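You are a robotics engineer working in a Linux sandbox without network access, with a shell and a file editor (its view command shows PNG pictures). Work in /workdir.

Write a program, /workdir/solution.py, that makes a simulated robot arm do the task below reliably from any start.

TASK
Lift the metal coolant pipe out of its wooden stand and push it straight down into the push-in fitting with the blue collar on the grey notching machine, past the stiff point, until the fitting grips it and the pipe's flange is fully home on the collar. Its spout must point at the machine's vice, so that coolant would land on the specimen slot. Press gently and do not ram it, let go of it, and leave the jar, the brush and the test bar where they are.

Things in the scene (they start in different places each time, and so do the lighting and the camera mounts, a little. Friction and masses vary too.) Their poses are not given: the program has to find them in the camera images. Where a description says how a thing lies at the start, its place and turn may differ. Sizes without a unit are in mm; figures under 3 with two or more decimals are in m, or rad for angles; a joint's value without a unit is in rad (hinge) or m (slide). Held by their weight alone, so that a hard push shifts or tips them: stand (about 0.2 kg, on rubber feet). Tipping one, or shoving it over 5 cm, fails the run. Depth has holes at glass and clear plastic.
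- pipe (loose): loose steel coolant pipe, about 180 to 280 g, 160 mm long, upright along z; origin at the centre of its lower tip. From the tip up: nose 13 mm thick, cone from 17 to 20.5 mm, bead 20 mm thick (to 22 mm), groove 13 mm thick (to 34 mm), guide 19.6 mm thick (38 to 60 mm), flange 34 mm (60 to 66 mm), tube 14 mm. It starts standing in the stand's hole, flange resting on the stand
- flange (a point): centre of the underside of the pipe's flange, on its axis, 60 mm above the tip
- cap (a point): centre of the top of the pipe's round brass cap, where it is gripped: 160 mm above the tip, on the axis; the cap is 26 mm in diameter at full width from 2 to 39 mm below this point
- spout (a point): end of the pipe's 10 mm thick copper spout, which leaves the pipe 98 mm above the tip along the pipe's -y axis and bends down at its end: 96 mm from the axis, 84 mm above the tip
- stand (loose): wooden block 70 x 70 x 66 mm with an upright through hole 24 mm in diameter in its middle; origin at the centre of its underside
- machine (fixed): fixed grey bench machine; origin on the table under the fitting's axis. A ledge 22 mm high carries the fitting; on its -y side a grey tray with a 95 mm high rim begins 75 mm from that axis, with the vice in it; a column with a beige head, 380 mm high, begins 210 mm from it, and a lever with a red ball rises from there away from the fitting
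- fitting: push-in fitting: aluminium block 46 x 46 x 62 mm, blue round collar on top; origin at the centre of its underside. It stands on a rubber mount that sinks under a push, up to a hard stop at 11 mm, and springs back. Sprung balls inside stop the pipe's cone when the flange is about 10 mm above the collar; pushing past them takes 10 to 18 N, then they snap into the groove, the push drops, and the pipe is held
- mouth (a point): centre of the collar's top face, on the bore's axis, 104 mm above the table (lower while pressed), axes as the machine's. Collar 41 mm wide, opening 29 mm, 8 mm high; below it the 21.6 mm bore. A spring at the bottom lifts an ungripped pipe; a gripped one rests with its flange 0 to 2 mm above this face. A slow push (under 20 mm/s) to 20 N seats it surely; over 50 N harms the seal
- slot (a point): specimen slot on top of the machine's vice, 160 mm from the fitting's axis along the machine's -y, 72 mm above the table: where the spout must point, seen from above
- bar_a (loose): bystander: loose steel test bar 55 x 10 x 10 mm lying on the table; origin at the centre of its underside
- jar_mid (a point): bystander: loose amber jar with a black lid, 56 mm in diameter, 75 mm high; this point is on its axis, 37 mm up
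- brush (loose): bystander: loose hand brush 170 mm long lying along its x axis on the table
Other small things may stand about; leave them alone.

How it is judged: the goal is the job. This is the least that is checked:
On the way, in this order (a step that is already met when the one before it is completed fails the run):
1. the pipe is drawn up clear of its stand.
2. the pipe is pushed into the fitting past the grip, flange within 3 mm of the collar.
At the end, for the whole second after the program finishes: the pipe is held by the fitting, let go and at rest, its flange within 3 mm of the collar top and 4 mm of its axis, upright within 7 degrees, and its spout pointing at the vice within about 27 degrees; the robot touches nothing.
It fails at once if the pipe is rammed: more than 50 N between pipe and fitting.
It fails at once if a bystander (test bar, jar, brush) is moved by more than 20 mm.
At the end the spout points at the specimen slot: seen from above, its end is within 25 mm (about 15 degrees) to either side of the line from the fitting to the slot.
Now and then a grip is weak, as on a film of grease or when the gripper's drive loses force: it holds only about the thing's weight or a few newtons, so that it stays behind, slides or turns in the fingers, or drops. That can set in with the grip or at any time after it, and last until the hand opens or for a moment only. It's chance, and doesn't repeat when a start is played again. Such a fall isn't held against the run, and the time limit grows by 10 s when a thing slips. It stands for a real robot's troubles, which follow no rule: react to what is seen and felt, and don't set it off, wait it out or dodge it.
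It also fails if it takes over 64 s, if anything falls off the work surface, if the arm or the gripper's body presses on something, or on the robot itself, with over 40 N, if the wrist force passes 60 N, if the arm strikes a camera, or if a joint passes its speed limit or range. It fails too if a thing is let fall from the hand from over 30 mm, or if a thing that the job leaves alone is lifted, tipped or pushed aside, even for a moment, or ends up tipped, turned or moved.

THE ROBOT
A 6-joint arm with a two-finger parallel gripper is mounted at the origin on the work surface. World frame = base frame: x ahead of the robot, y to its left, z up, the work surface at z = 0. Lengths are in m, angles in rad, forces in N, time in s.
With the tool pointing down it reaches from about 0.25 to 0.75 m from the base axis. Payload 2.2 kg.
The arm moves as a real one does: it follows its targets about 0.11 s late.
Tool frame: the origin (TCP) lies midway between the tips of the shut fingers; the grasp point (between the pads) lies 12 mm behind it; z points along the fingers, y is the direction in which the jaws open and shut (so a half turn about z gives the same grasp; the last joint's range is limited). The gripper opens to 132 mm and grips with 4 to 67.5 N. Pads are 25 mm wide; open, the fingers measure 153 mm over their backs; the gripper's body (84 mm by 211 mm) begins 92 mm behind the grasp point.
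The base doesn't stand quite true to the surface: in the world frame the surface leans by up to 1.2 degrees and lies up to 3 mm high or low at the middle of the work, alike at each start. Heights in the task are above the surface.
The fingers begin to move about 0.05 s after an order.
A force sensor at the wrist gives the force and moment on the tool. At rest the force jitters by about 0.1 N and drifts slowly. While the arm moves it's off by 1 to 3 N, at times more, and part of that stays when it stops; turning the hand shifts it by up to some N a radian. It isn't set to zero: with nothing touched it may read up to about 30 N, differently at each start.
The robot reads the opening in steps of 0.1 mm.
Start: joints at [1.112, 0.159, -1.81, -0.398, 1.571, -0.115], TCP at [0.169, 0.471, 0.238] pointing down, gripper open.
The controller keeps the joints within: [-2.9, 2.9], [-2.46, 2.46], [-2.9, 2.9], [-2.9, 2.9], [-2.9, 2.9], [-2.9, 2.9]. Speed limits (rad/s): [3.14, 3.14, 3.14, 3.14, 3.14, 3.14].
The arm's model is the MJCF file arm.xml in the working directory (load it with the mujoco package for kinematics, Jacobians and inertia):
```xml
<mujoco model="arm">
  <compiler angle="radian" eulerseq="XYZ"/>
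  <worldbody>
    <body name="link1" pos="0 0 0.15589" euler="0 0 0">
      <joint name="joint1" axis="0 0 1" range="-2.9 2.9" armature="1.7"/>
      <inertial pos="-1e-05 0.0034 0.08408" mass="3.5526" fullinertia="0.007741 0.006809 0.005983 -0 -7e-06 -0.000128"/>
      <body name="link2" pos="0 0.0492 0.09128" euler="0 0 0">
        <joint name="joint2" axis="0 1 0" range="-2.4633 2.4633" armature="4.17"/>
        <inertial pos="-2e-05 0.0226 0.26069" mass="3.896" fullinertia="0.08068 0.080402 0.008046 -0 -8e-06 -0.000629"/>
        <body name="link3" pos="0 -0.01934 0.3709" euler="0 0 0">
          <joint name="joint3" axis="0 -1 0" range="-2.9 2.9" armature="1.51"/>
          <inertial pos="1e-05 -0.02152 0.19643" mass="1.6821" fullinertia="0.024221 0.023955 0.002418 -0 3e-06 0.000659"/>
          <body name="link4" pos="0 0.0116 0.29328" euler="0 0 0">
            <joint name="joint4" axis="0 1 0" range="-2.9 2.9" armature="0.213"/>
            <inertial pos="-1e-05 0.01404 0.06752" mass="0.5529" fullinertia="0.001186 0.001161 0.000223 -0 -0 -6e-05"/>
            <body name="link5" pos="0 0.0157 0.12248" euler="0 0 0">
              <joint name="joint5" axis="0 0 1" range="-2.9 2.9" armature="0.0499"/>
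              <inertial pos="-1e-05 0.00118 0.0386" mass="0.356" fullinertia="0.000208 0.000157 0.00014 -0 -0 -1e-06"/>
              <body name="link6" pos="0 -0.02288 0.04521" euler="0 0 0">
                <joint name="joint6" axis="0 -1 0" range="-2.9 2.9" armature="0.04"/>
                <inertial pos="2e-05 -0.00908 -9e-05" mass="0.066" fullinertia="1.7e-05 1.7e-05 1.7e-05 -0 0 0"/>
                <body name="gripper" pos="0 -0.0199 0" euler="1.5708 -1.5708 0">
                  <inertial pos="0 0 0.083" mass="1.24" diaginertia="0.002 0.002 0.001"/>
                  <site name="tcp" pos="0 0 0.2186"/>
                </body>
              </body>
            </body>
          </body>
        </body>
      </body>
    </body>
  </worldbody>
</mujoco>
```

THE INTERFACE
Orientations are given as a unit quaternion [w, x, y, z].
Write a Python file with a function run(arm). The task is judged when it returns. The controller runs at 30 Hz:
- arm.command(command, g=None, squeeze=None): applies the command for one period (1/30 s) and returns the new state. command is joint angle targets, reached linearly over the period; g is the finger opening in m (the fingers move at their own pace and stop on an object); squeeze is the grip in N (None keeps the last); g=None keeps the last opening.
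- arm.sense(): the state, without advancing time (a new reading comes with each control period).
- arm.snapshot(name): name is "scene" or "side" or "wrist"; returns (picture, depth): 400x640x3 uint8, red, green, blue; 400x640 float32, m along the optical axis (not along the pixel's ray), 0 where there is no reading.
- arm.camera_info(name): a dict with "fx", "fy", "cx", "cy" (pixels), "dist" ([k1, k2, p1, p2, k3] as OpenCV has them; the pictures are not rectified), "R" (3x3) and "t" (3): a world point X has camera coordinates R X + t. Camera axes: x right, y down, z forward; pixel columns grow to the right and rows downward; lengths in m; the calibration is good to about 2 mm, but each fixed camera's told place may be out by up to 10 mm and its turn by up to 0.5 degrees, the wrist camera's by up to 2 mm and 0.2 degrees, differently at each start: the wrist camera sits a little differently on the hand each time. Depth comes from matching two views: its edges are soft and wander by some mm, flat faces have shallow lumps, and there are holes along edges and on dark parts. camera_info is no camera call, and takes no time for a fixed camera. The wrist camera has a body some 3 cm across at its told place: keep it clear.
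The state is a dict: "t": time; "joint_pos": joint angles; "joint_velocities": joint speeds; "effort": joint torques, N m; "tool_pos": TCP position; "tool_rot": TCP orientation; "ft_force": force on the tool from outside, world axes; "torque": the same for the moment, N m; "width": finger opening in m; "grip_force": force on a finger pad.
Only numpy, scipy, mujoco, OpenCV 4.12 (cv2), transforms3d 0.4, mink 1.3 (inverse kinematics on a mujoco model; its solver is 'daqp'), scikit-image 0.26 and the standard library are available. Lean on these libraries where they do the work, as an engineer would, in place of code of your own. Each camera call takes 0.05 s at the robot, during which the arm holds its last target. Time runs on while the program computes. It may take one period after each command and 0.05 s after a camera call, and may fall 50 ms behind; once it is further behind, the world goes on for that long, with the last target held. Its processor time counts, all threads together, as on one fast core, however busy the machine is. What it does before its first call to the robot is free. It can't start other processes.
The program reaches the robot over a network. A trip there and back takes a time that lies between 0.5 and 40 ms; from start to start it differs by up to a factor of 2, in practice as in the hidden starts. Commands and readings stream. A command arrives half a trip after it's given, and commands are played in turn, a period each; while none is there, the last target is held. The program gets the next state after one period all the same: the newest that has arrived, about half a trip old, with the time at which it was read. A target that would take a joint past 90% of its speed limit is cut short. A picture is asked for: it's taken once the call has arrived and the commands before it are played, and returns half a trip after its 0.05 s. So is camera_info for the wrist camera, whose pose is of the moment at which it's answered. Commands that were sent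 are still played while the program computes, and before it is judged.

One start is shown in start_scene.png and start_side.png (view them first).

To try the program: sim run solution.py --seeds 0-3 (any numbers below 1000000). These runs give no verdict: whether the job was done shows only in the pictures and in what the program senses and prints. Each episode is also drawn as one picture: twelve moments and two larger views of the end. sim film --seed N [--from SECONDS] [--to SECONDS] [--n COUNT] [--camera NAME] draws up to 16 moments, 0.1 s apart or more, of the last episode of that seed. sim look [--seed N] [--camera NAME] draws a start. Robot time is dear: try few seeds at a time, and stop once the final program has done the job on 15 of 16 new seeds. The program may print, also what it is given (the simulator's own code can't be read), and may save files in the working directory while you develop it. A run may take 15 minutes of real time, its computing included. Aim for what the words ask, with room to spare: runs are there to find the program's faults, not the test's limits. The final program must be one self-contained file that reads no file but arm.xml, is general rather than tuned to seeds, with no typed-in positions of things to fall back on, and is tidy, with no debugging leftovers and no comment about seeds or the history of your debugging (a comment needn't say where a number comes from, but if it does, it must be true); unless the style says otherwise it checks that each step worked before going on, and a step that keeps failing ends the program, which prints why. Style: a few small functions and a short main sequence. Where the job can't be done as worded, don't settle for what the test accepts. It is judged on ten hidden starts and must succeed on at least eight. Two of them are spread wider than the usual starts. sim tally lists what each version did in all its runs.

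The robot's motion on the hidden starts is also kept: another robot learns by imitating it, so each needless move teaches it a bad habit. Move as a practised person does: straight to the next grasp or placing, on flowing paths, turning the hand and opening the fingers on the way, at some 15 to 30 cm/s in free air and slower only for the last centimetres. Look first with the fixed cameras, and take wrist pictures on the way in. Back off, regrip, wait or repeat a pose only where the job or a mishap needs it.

View /workdir/start_scene.png

View /workdir/start_side.png

```bash
cd /workdir; ls -la; cat arm.xml | head -5; sim --help; sim run --help; sim look --help; sim film --help; nproc; python -V
```

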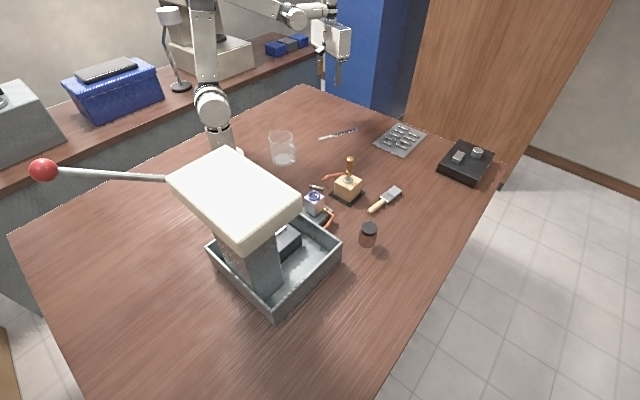

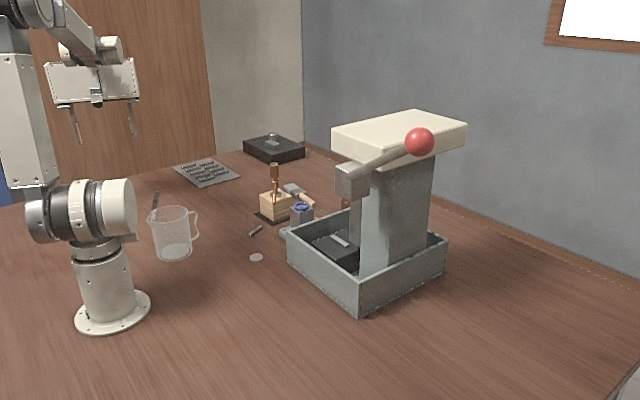

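```text
total 700
drwxr-xr-x  3 agent agent   4096 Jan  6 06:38 .
drwxr-xr-x 23 root  root    4096 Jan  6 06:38 ..
-rw-r--r--  1 agent agent   2059 Jan  1  1970 arm.xml
drwxr-xr-x  2 agent agent   4096 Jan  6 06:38 pics
-rw-r--r--  1 agent agent 342055 Jan  1  1970 start_scene.png
-rw-r--r--  1 agent agent 354216 Jan  1  1970 start_side.png
<mujoco model="arm">
  <compiler angle="radian" eulerseq="XYZ"/>
  <worldbody>
    <body name="link1" pos="0 0 0.15589" euler="0 0 0">
      <joint name="joint1" axis="0 0 1" range="-2.9 2.9" armature="1.7"/>
usage: sim [-h] {run,look,film,tally} ...

positional arguments:
  {run,look,film,tally}

options:
  -h, --help            show this help message and exit
usage: sim run [-h] [--seeds SEEDS] [--film] program

positional arguments:
  program

options:
  -h, --help     show this help message and exit
  --seeds SEEDS
  --film
usage: sim look [-h] [--seed SEED] [--camera CAMERA]

options:
  -h, --help       show this help message and exit
  --seed SEED
  --camera CAMERA
usage: sim film [-h] [--seed SEED] [--from START] [--to STOP] [--n N]
                [--camera CAMERA]

options:
  -h, --help       show this help message and exit
  --seed SEED
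  --from START
  --to STOP
  --n N
  --camera CAMERA
4
Python 3.13.15
```

```bash
cd /workdir; for s in 0 1 2 3; do sim look --seed $s; done; sim look --seed 0 --camera wrist; ls pics
```

```text
picture: /workdir/pics/look_1.png
picture: /workdir/pics/look_2.png
picture: /workdir/pics/look_3.png
picture: /workdir/pics/look_4.png
picture: /workdir/pics/look_5.png
look_1.png
look_2.png
look_3.png
look_4.png
look_5.png
```

```bash
cd /workdir; python -c "
import cv2,numpy as np
im=[cv2.imread(f'pics/look_{i}.png') for i in range(1,6)]
print([i.shape for i in im])
cv2.imwrite('m.png',np.vstack(im[:4]))"
```

View /workdir/m.png

View /workdir/pics/look_5.png

```text
[(400, 640, 3), (400, 640, 3), (400, 640, 3), (400, 640, 3), (400, 640, 3)]
```

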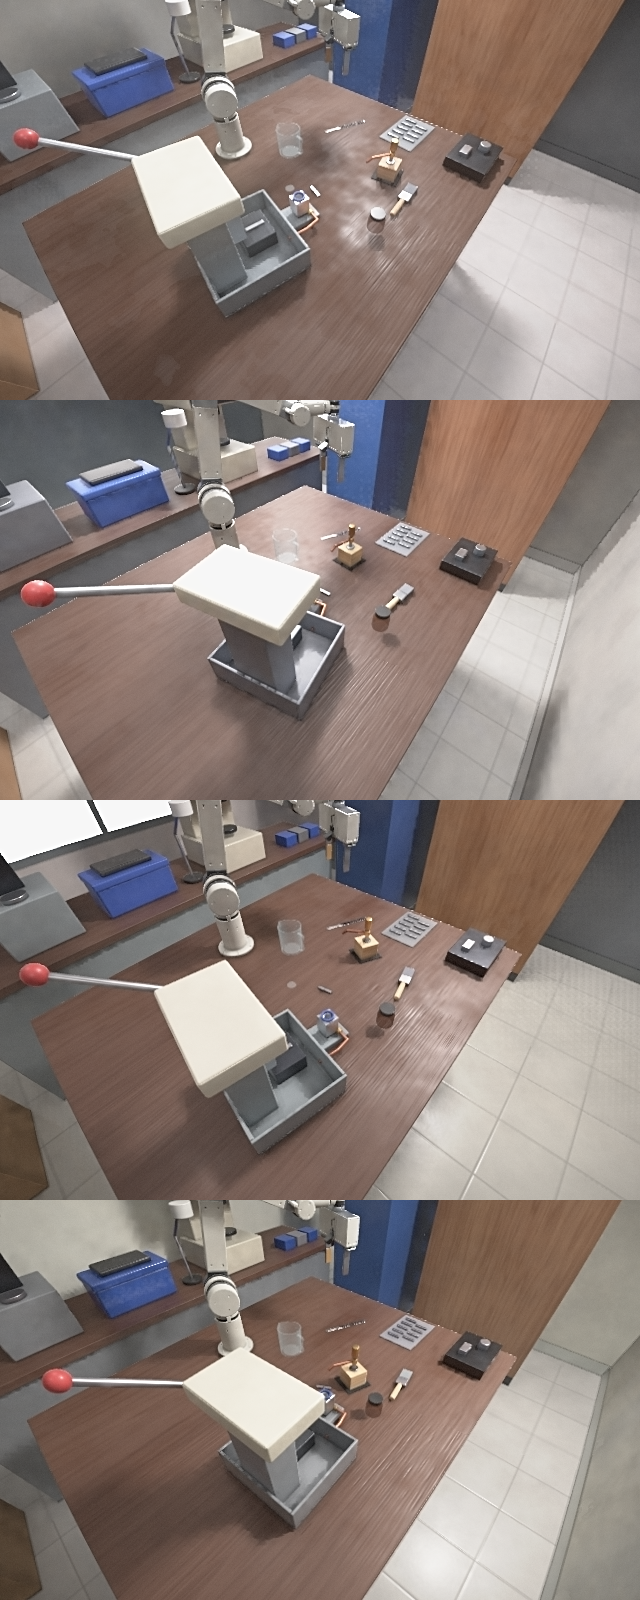

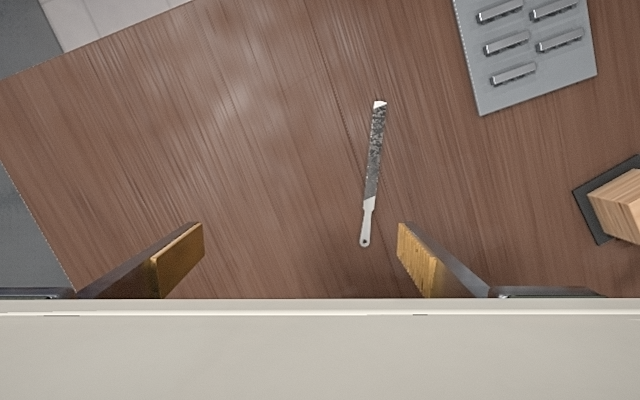

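```bash
cd /workdir; mkdir -p data; cat > cap.py <<'E'
import numpy as np, pickle, time, os
def run(arm):
    d={'state':arm.sense()}
    for n in ('scene','side','wrist'):
        d[n]=(*arm.snapshot(n),arm.camera_info(n))
    k=len(os.listdir('data'))
    pickle.dump(d,open(f'data/c{time.time():.3f}.pkl','wb'))
    print(d['state'])
    for n in ('scene','side','wrist'): print(n,d[n][2])
E
sim run cap.py --seeds 0-0; ls data; for s in 1 2 3 4 5 6 7 8 9 10 11; do sim run cap.py --seeds $s >/dev/null; done; ls data; sim tally
```

```text
seed 0: ran (1.61 s)
  peaks (forces smoothed over 0.04 s; joint_speed as a share of its limit): {'wrist_N': 0.02, 'joint_speed': 0.0}
  printed:
    {'t': 0.0, 'joint_pos': array([ 1.11238683,  0.15945785, -1.81063861, -0.39713221,  1.57079273,
           -0.11460883]), 'joint_velocities': array([ 0.00062482, -0.00039195, -0.00086046, -0.00110211, -0.00114455,
           -0.0001044 ]), 'effort': array([ 1.53950292e-01, -1.55479478e+01,  1.17715878e+01, -3.02292417e+00,
            7.50376760e-03,  1.55118108e-02]), 'tool_pos': array([0.16833249, 0.47028691, 0.23760213]), 'tool_rot': array([ 5.20201300e-04,  8.17638733e-01,  5.75730603e-01, -9.50984287e-04]), 'ft_force': array([  9.74553864,  18.89721081, -31.66343453]), 'torque': array([ 0.46555093, -0.58513684, -0.20508343]), 'grip_force': 0.0, 'width': 0.132405}
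    scene {'fx': 285.6773199727779, 'fy': 285.6773199727779, 'cx': 322.74150360987227, 'cy': 199.84827939862978, 'dist': array([-0.04236554,  0.        ,  0.        ,  0.        ,  0.        ]), 'R': array([[ 0.75703989,  0.65334221,  0.00587791],
           [ 0.48715902, -0.55843965, -0.67143224],
           [-0.43539257,  0.51116446, -0.74104265]]), 't': array([-0.38131531, -0.21151995,  1.22496982])}
    side {'fx': 455.7647025327809, 'fy': 455.7647025327809, 'cx': 317.65241235185385, 'cy': 200.92538890248383, 'dist': array([0.0206475, 0.       , 0.       , 0.       , 0.       ]), 'R': array([[ 0.76864895, -0.63955303,  0.01227629],
           [-0.26270277, -0.33311236, -0.90555144],
           [ 0.58323755,  0.69282615, -0.42405882]]), 't': array([-0.46477864,  0.22728495,  0.9526692 ])}
    wrist {'fx': 304.23886925572106, 'fy': 304.23886925572106, 'cx': 319.1393349606542, 'cy': 201.7898202519222, 'dist': array([1.21133715e-05, 0.00000000e+00, 0.00000000e+00, 0.00000000e+00,
           0.00000000e+00]), 'R': array([[ 9.41212657e-01, -3.37813447e-01, -8.99108112e-04],
           [-3.29377048e-01, -9.18291879e-01,  2.19660616e-01],
           [-7.50299536e-02, -2.06451206e-01, -9.75575935e-01]]), 't': array([-0.01230535,  0.45797629,  0.54972114])}
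1 run
c1799217564.617.pkl
c1799217564.617.pkl
c1799217567.663.pkl
c1799217570.442.pkl
c1799217573.146.pkl
c1799217576.778.pkl
c1799217580.384.pkl
c1799217583.938.pkl
c1799217587.663.pkl
c1799217591.355.pkl
c1799217595.915.pkl
c1799217600.078.pkl
c1799217603.950.pkl
version 1, cap.py: 12 runs, on seeds 0-11; peak wrist force 0 N, highest fall 0 mm, largest shift of a thing to be left alone 0 mm
The program as it stands hasn't run.
```

```bash
cd /workdir; cat > lib.py <<'E'
import numpy as np, pickle, glob, cv2
from scipy.spatial.transform import Rotation as Rot
def load(): return [pickle.load(open(f,'rb')) for f in sorted(glob.glob('data/c*.pkl'))]
def cloud(dep,c):
    v,u=np.mgrid[:400,:640]
    K=np.array([[c['fx'],0,c['cx']],[0,c['fy'],c['cy']],[0,0,1]])
    n=cv2.undistortPoints(np.stack([u,v],-1).reshape(-1,1,2).astype(np.float64),K,c['dist']).reshape(400,640,2)
    P=np.dstack([n*dep[...,None],dep])
    return (P-c['t'])@c['R']
def ortho(views,x0=0.1,x1=0.9,y0=-0.45,y1=0.55,res=0.002):
    W=int((x1-x0)/res);H=int((y1-y0)/res)
    im=np.zeros((H,W,3),np.uint8);hz=np.full((H,W),-1.)
    P=np.vstack([cloud(d,c)[d>0] for _,d,c in views]);C=np.vstack([i[d>0] for i,d,c in views])
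    o=np.argsort(P[:,2]);P=P[o];C=C[o]
    i=((y1-P[:,1])/res).astype(int);j=((P[:,0]-x0)/res).astype(int)
    k=(i>=0)&(i<H)&(j>=0)&(j<W)&(P[:,2]<0.45)
    im[i[k],j[k]]=C[k];hz[i[k],j[k]]=P[k,2]
    return im,hz
E
python -c "
from lib import *
D=load()
np.set_printoptions(precision=4,suppress=True)
for d in D[:3]:
  s=d['state'];R=Rot.from_quat(s['tool_rot'],scalar_first=True).as_matrix();c=d['wrist'][2]
  print(R.T@(-c['R'].T@c['t']-s['tool_pos']));print(R.T@c['R'].T)
  for n in('scene','side'): c=d[n][2];print(n,-c['R'].T@c['t'])
print(R)
ims=[ortho([d['scene'],d['side']],res=0.0025)[0] for d in D]
cv2.imwrite('m.png',np.vstack([np.hstack(ims[i:i+6]) for i in(0,6)])[...,::-1])
ims=[d['side'][0][80:340,150:550] for d in D]
cv2.imwrite('m2.png',np.vstack([np.hstack(ims[i:i+4]) for i in(0,4,8)])[...,::-1])
ims=[d['scene'][0][80:340,130:530] for d in D]
cv2.imwrite('m3.png',np.vstack([np.hstack(ims[i:i+4]) for i in(0,4,8)])[...,::-1])
"
```

View /workdir/m.png

View /workdir/m2.png

View /workdir/m3.png

```text
[ 0.0676  0.0131 -0.1982]
[[-0.0008 -0.976  -0.2176]
 [ 1.     -0.0006 -0.0008]
 [ 0.0007 -0.2176  0.976 ]]
scene [ 0.9251 -0.4952  0.768 ]
side [-0.1387 -0.8816  0.6155]
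[ 0.0676  0.0131 -0.1982]
[[-0.0008 -0.976  -0.2176]
 [ 1.     -0.0006 -0.0008]
 [ 0.0007 -0.2176  0.976 ]]
scene [ 0.9299 -0.5155  0.7258]
side [-0.1391 -0.8676  0.6304]
[ 0.0676  0.0131 -0.1982]
[[-0.0008 -0.976  -0.2176]
 [ 1.     -0.0006 -0.0008]
 [ 0.0007 -0.2176  0.976 ]]
scene [ 0.9432 -0.4858  0.7499]
side [-0.1419 -0.8612  0.6528]
[[ 0.3371  0.9415 -0.001 ]
 [ 0.9415 -0.3371 -0.002 ]
 [-0.0022 -0.0002 -1.    ]]
```

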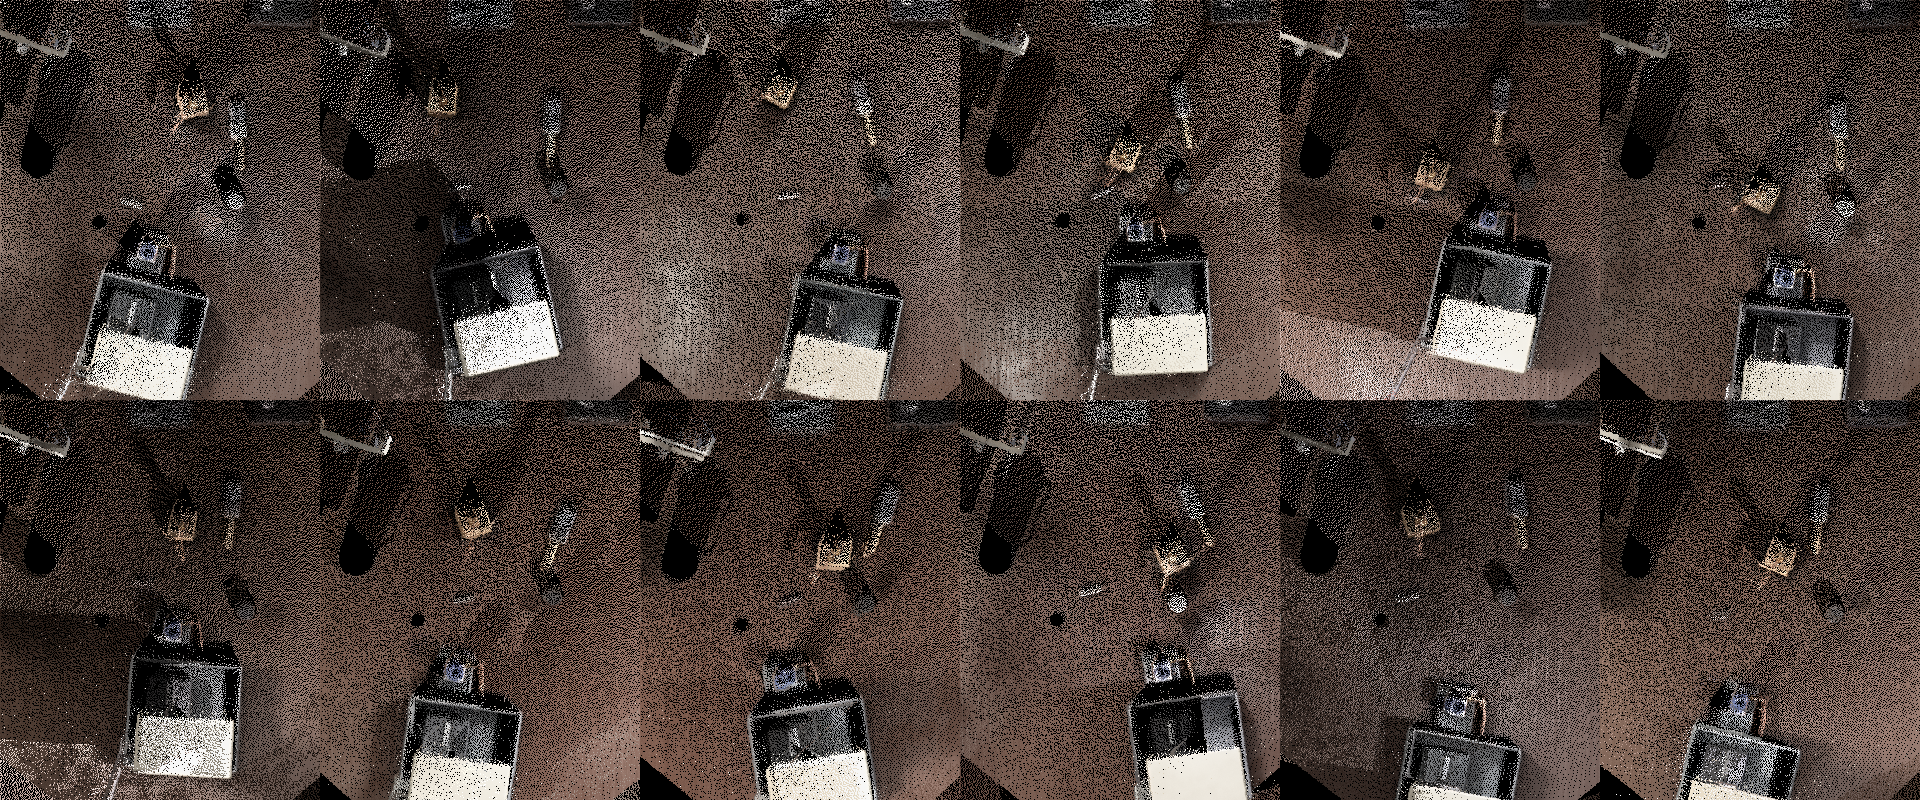

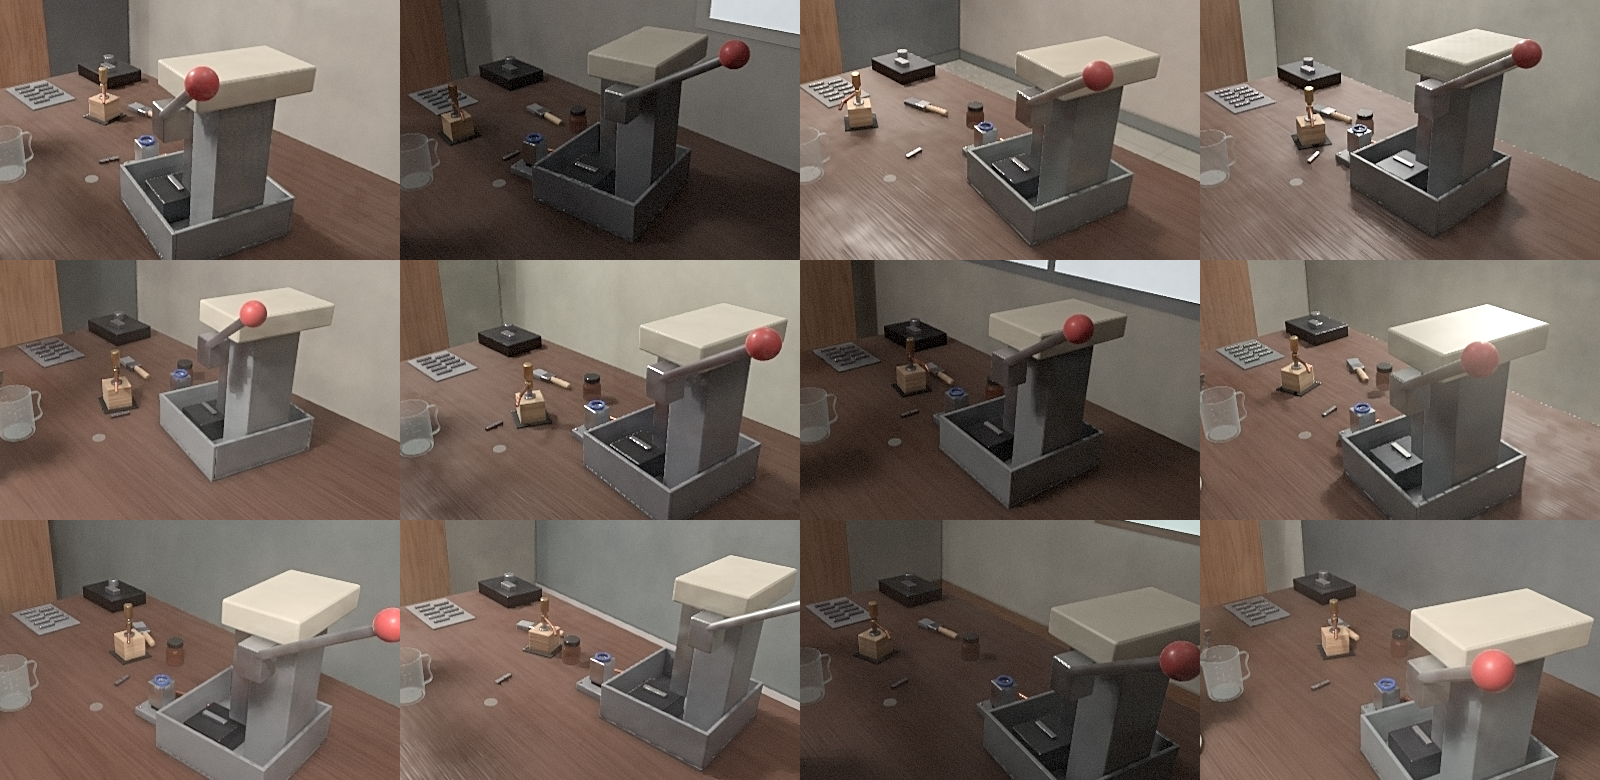

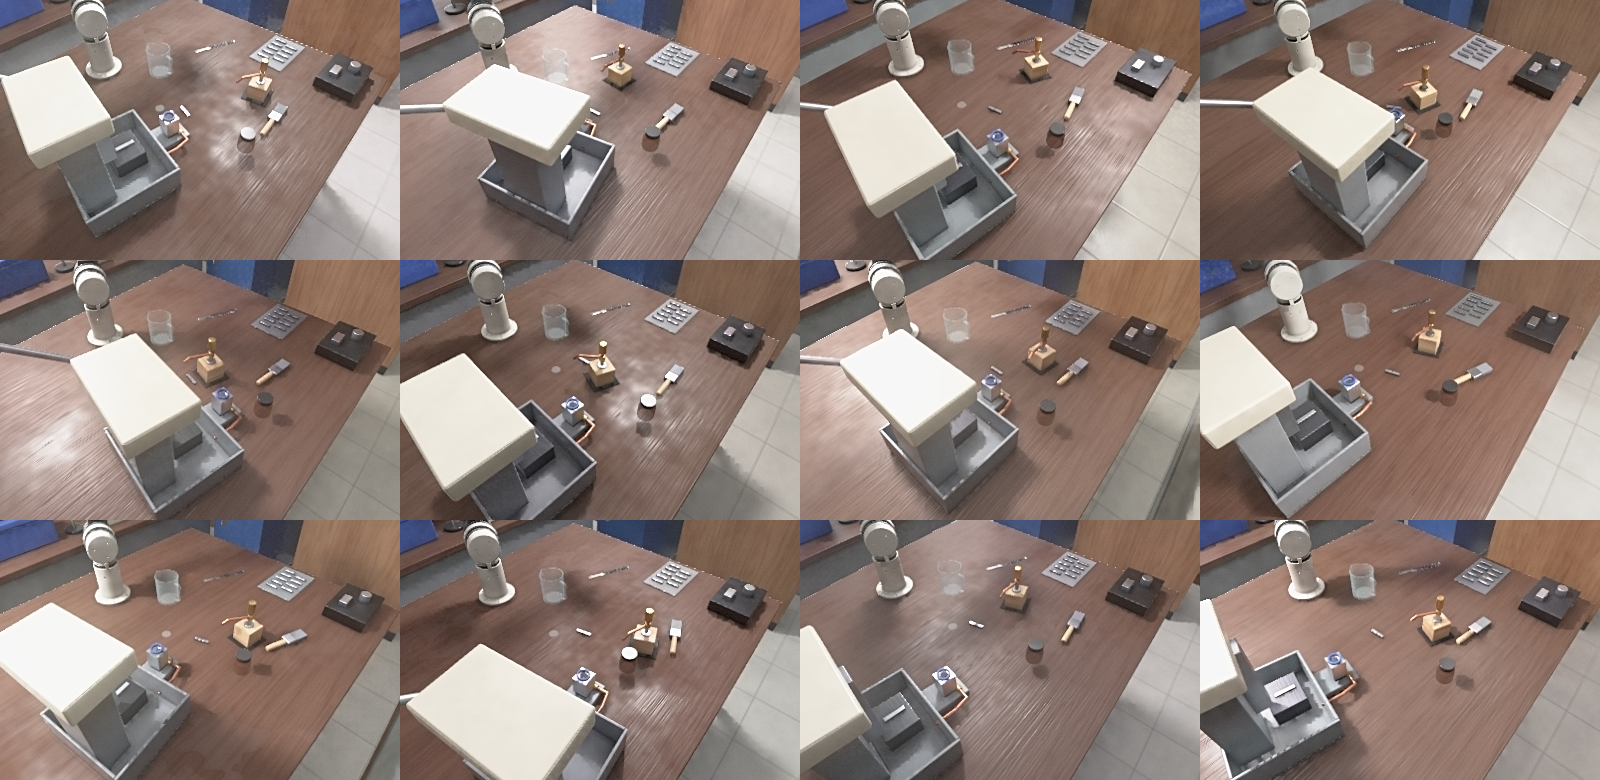

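```bash
cd /workdir; cat > t1.py <<'E'
from lib import *
D=load()
np.set_printoptions(precision=4,suppress=True)
rows=[]
for k,d in enumerate(D):
  row=[]
  for n in('scene','side'):
    im,dep,c=d[n];P=cloud(dep,c)
    m=(dep>0)&(abs(P[...,2])<0.03)&(P[...,0]>0.15)&(P[...,0]<0.8)&(abs(P[...,1])<0.5)
    Q=P[m]
    for th in(0.03,0.008,0.004):
        A=np.c_[Q[:,:2]-[.5,0],np.ones(len(Q))]
        if th==0.03: w=np.linalg.lstsq(A,Q[:,2],rcond=None)[0]
        r=Q[:,2]-A@w;s=abs(r)<th;w=np.linalg.lstsq(A[s],Q[s,2],rcond=None)[0]
    h=P[...,2]-((P[...,:2]-[.5,0])@w[:2]+w[2])
    hsv=cv2.cvtColor(im,cv2.COLOR_RGB2HSV)
    reg=(dep>0)&(P[...,0]>0.25)&(P[...,0]<0.8)&(abs(P[...,1])<0.5)
    b=reg&(hsv[...,0]>100)&(hsv[...,0]<130)&(hsv[...,1]>80)&(abs(h-0.1)<0.02)
    cp=reg&(h>0.125)&(h<0.18)&(hsv[...,0]>8)&(hsv[...,0]<30)&(hsv[...,1]>100)
    print(k,n,w,r[s].std().round(4),b.sum(),np.median(P[b],0),np.median(h[b]).round(4),cp.sum(),np.median(P[cp],0))
    u,v=np.median(np.argwhere(cp),0).astype(int)[::-1]
    sl=np.s_[max(v-20,0):v+50,u-40:u+40]
    hv=cv2.applyColorMap(np.clip(h/0.2*255,0,255).astype(np.uint8),cv2.COLORMAP_TURBO);hv[dep==0]=0
    row+= [cv2.resize(x[sl],(240,210),interpolation=cv2.INTER_NEAREST) for x in(im[...,::-1],hv)]
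  rows.append(np.hstack(row))
cv2.imwrite('m.png',np.hstack([np.vstack(rows[:6]),np.vstack(rows[6:])]))
E
python t1.py 2>/dev/null
```

View /workdir/m.png

```text
0 scene [0.0003 0.0048 0.0095] 0.0016 0 [nan nan nan] nan 41 [0.5872 0.281  0.1549]
0 side [ 0.0019  0.0038 -0.0098] 0.0017 51 [ 0.4683 -0.088   0.0899] 0.1001 53 [0.579  0.2886 0.1364]
1 scene [ 0.0084  0.0036 -0.0072] 0.0015 0 [nan nan nan] nan 39 [0.4125 0.2936 0.1372]
1 side [ 0.0048 -0.0016 -0.0105] 0.0017 84 [ 0.4524 -0.0366  0.0897] 0.1004 84 [0.4049 0.2903 0.1346]
2 scene [ 0.0071  0.0067 -0.0041] 0.0017 18 [ 0.6013 -0.0778  0.0955] 0.0994 43 [0.452  0.317  0.1425]
2 side [0.0169 0.0029 0.0022] 0.0017 27 [ 0.6098 -0.0839  0.1028] 0.0991 65 [0.4505 0.3179 0.145 ]
3 scene [ 0.0096 -0.0042 -0.0095] 0.0016 12 [ 0.5344 -0.0154  0.09  ] 0.0991 52 [0.5116 0.1565 0.1348]
3 side [ 0.0098 -0.0084 -0.0103] 0.0016 16 [ 0.5408 -0.0246  0.0903] 0.0999 75 [0.5109 0.1578 0.1324]
4 scene [0.0024 0.     0.0041] 0.0016 2 [0.6088 0.0067 0.1043] 0.1 39 [0.4843 0.1102 0.1483]
4 side [ 0.0041  0.0043 -0.0062] 0.0016 20 [0.6267 0.0015 0.0936] 0.0992 72 [0.4775 0.1097 0.138 ]
5 scene [ 0.0023 -0.0062  0.0002] 0.0018 15 [ 0.5734 -0.1611  0.1004] 0.099 48 [0.5095 0.0534 0.1413]
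5 side [0.0126 0.0031 0.0031] 0.0017 51 [ 0.5559 -0.1435  0.1027] 0.0994 89 [0.4969 0.0611 0.1475]
6 scene [ 0.011  -0.0003  0.0004] 0.0016 0 [nan nan nan] nan 42 [0.5558 0.2288 0.1464]
6 side [ 0.0146 -0.0008  0.0009] 0.0017 41 [ 0.5331 -0.0243  0.1004] 0.0991 68 [0.5542 0.2358 0.1445]
7 scene [0.0008 0.0006 0.0012] 0.0016 24 [ 0.4464 -0.1269  0.0995] 0.0984 48 [0.491  0.237  0.1456]
7 side [ 0.0085  0.0001 -0.0021] 0.0017 39 [ 0.432  -0.1295  0.0974] 0.1001 61 [0.478  0.2447 0.1425]
8 scene [ 0.0106 -0.0076 -0.0108] 0.0016 0 [nan nan nan] nan 48 [0.595  0.1666 0.1331]
8 side [ 0.0076 -0.0043 -0.0056] 0.0017 22 [ 0.4581 -0.1466  0.093 ] 0.0982 67 [0.5754 0.1536 0.1372]
9 scene [ 0.0118  0.0039 -0.0005] 0.0019 5 [ 0.6168 -0.1434  0.0995] 0.0992 52 [0.6327 0.1467 0.1453]
9 side [ 0.0067  0.0066 -0.0092] 0.0016 11 [ 0.6186 -0.1125  0.0878] 0.097 72 [0.6241 0.1561 0.135 ]
10 scene [0.0106 0.0012 0.0036] 0.0017 0 [nan nan nan] nan 38 [0.4615 0.2394 0.1494]
10 side [0.0077 0.0055 0.0028] 0.0016 51 [ 0.5331 -0.2188  0.1005] 0.0988 68 [0.4443 0.2486 0.1483]
11 scene [ 0.0023 -0.0036 -0.0046] 0.0016 13 [ 0.4322 -0.2132  0.0943] 0.0983 56 [0.5529 0.1492 0.1413]
11 side [0.0108 0.002  0.0036] 0.0017 60 [ 0.4473 -0.2044  0.1025] 0.0999 54 [0.5498 0.1615 0.1465]
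```

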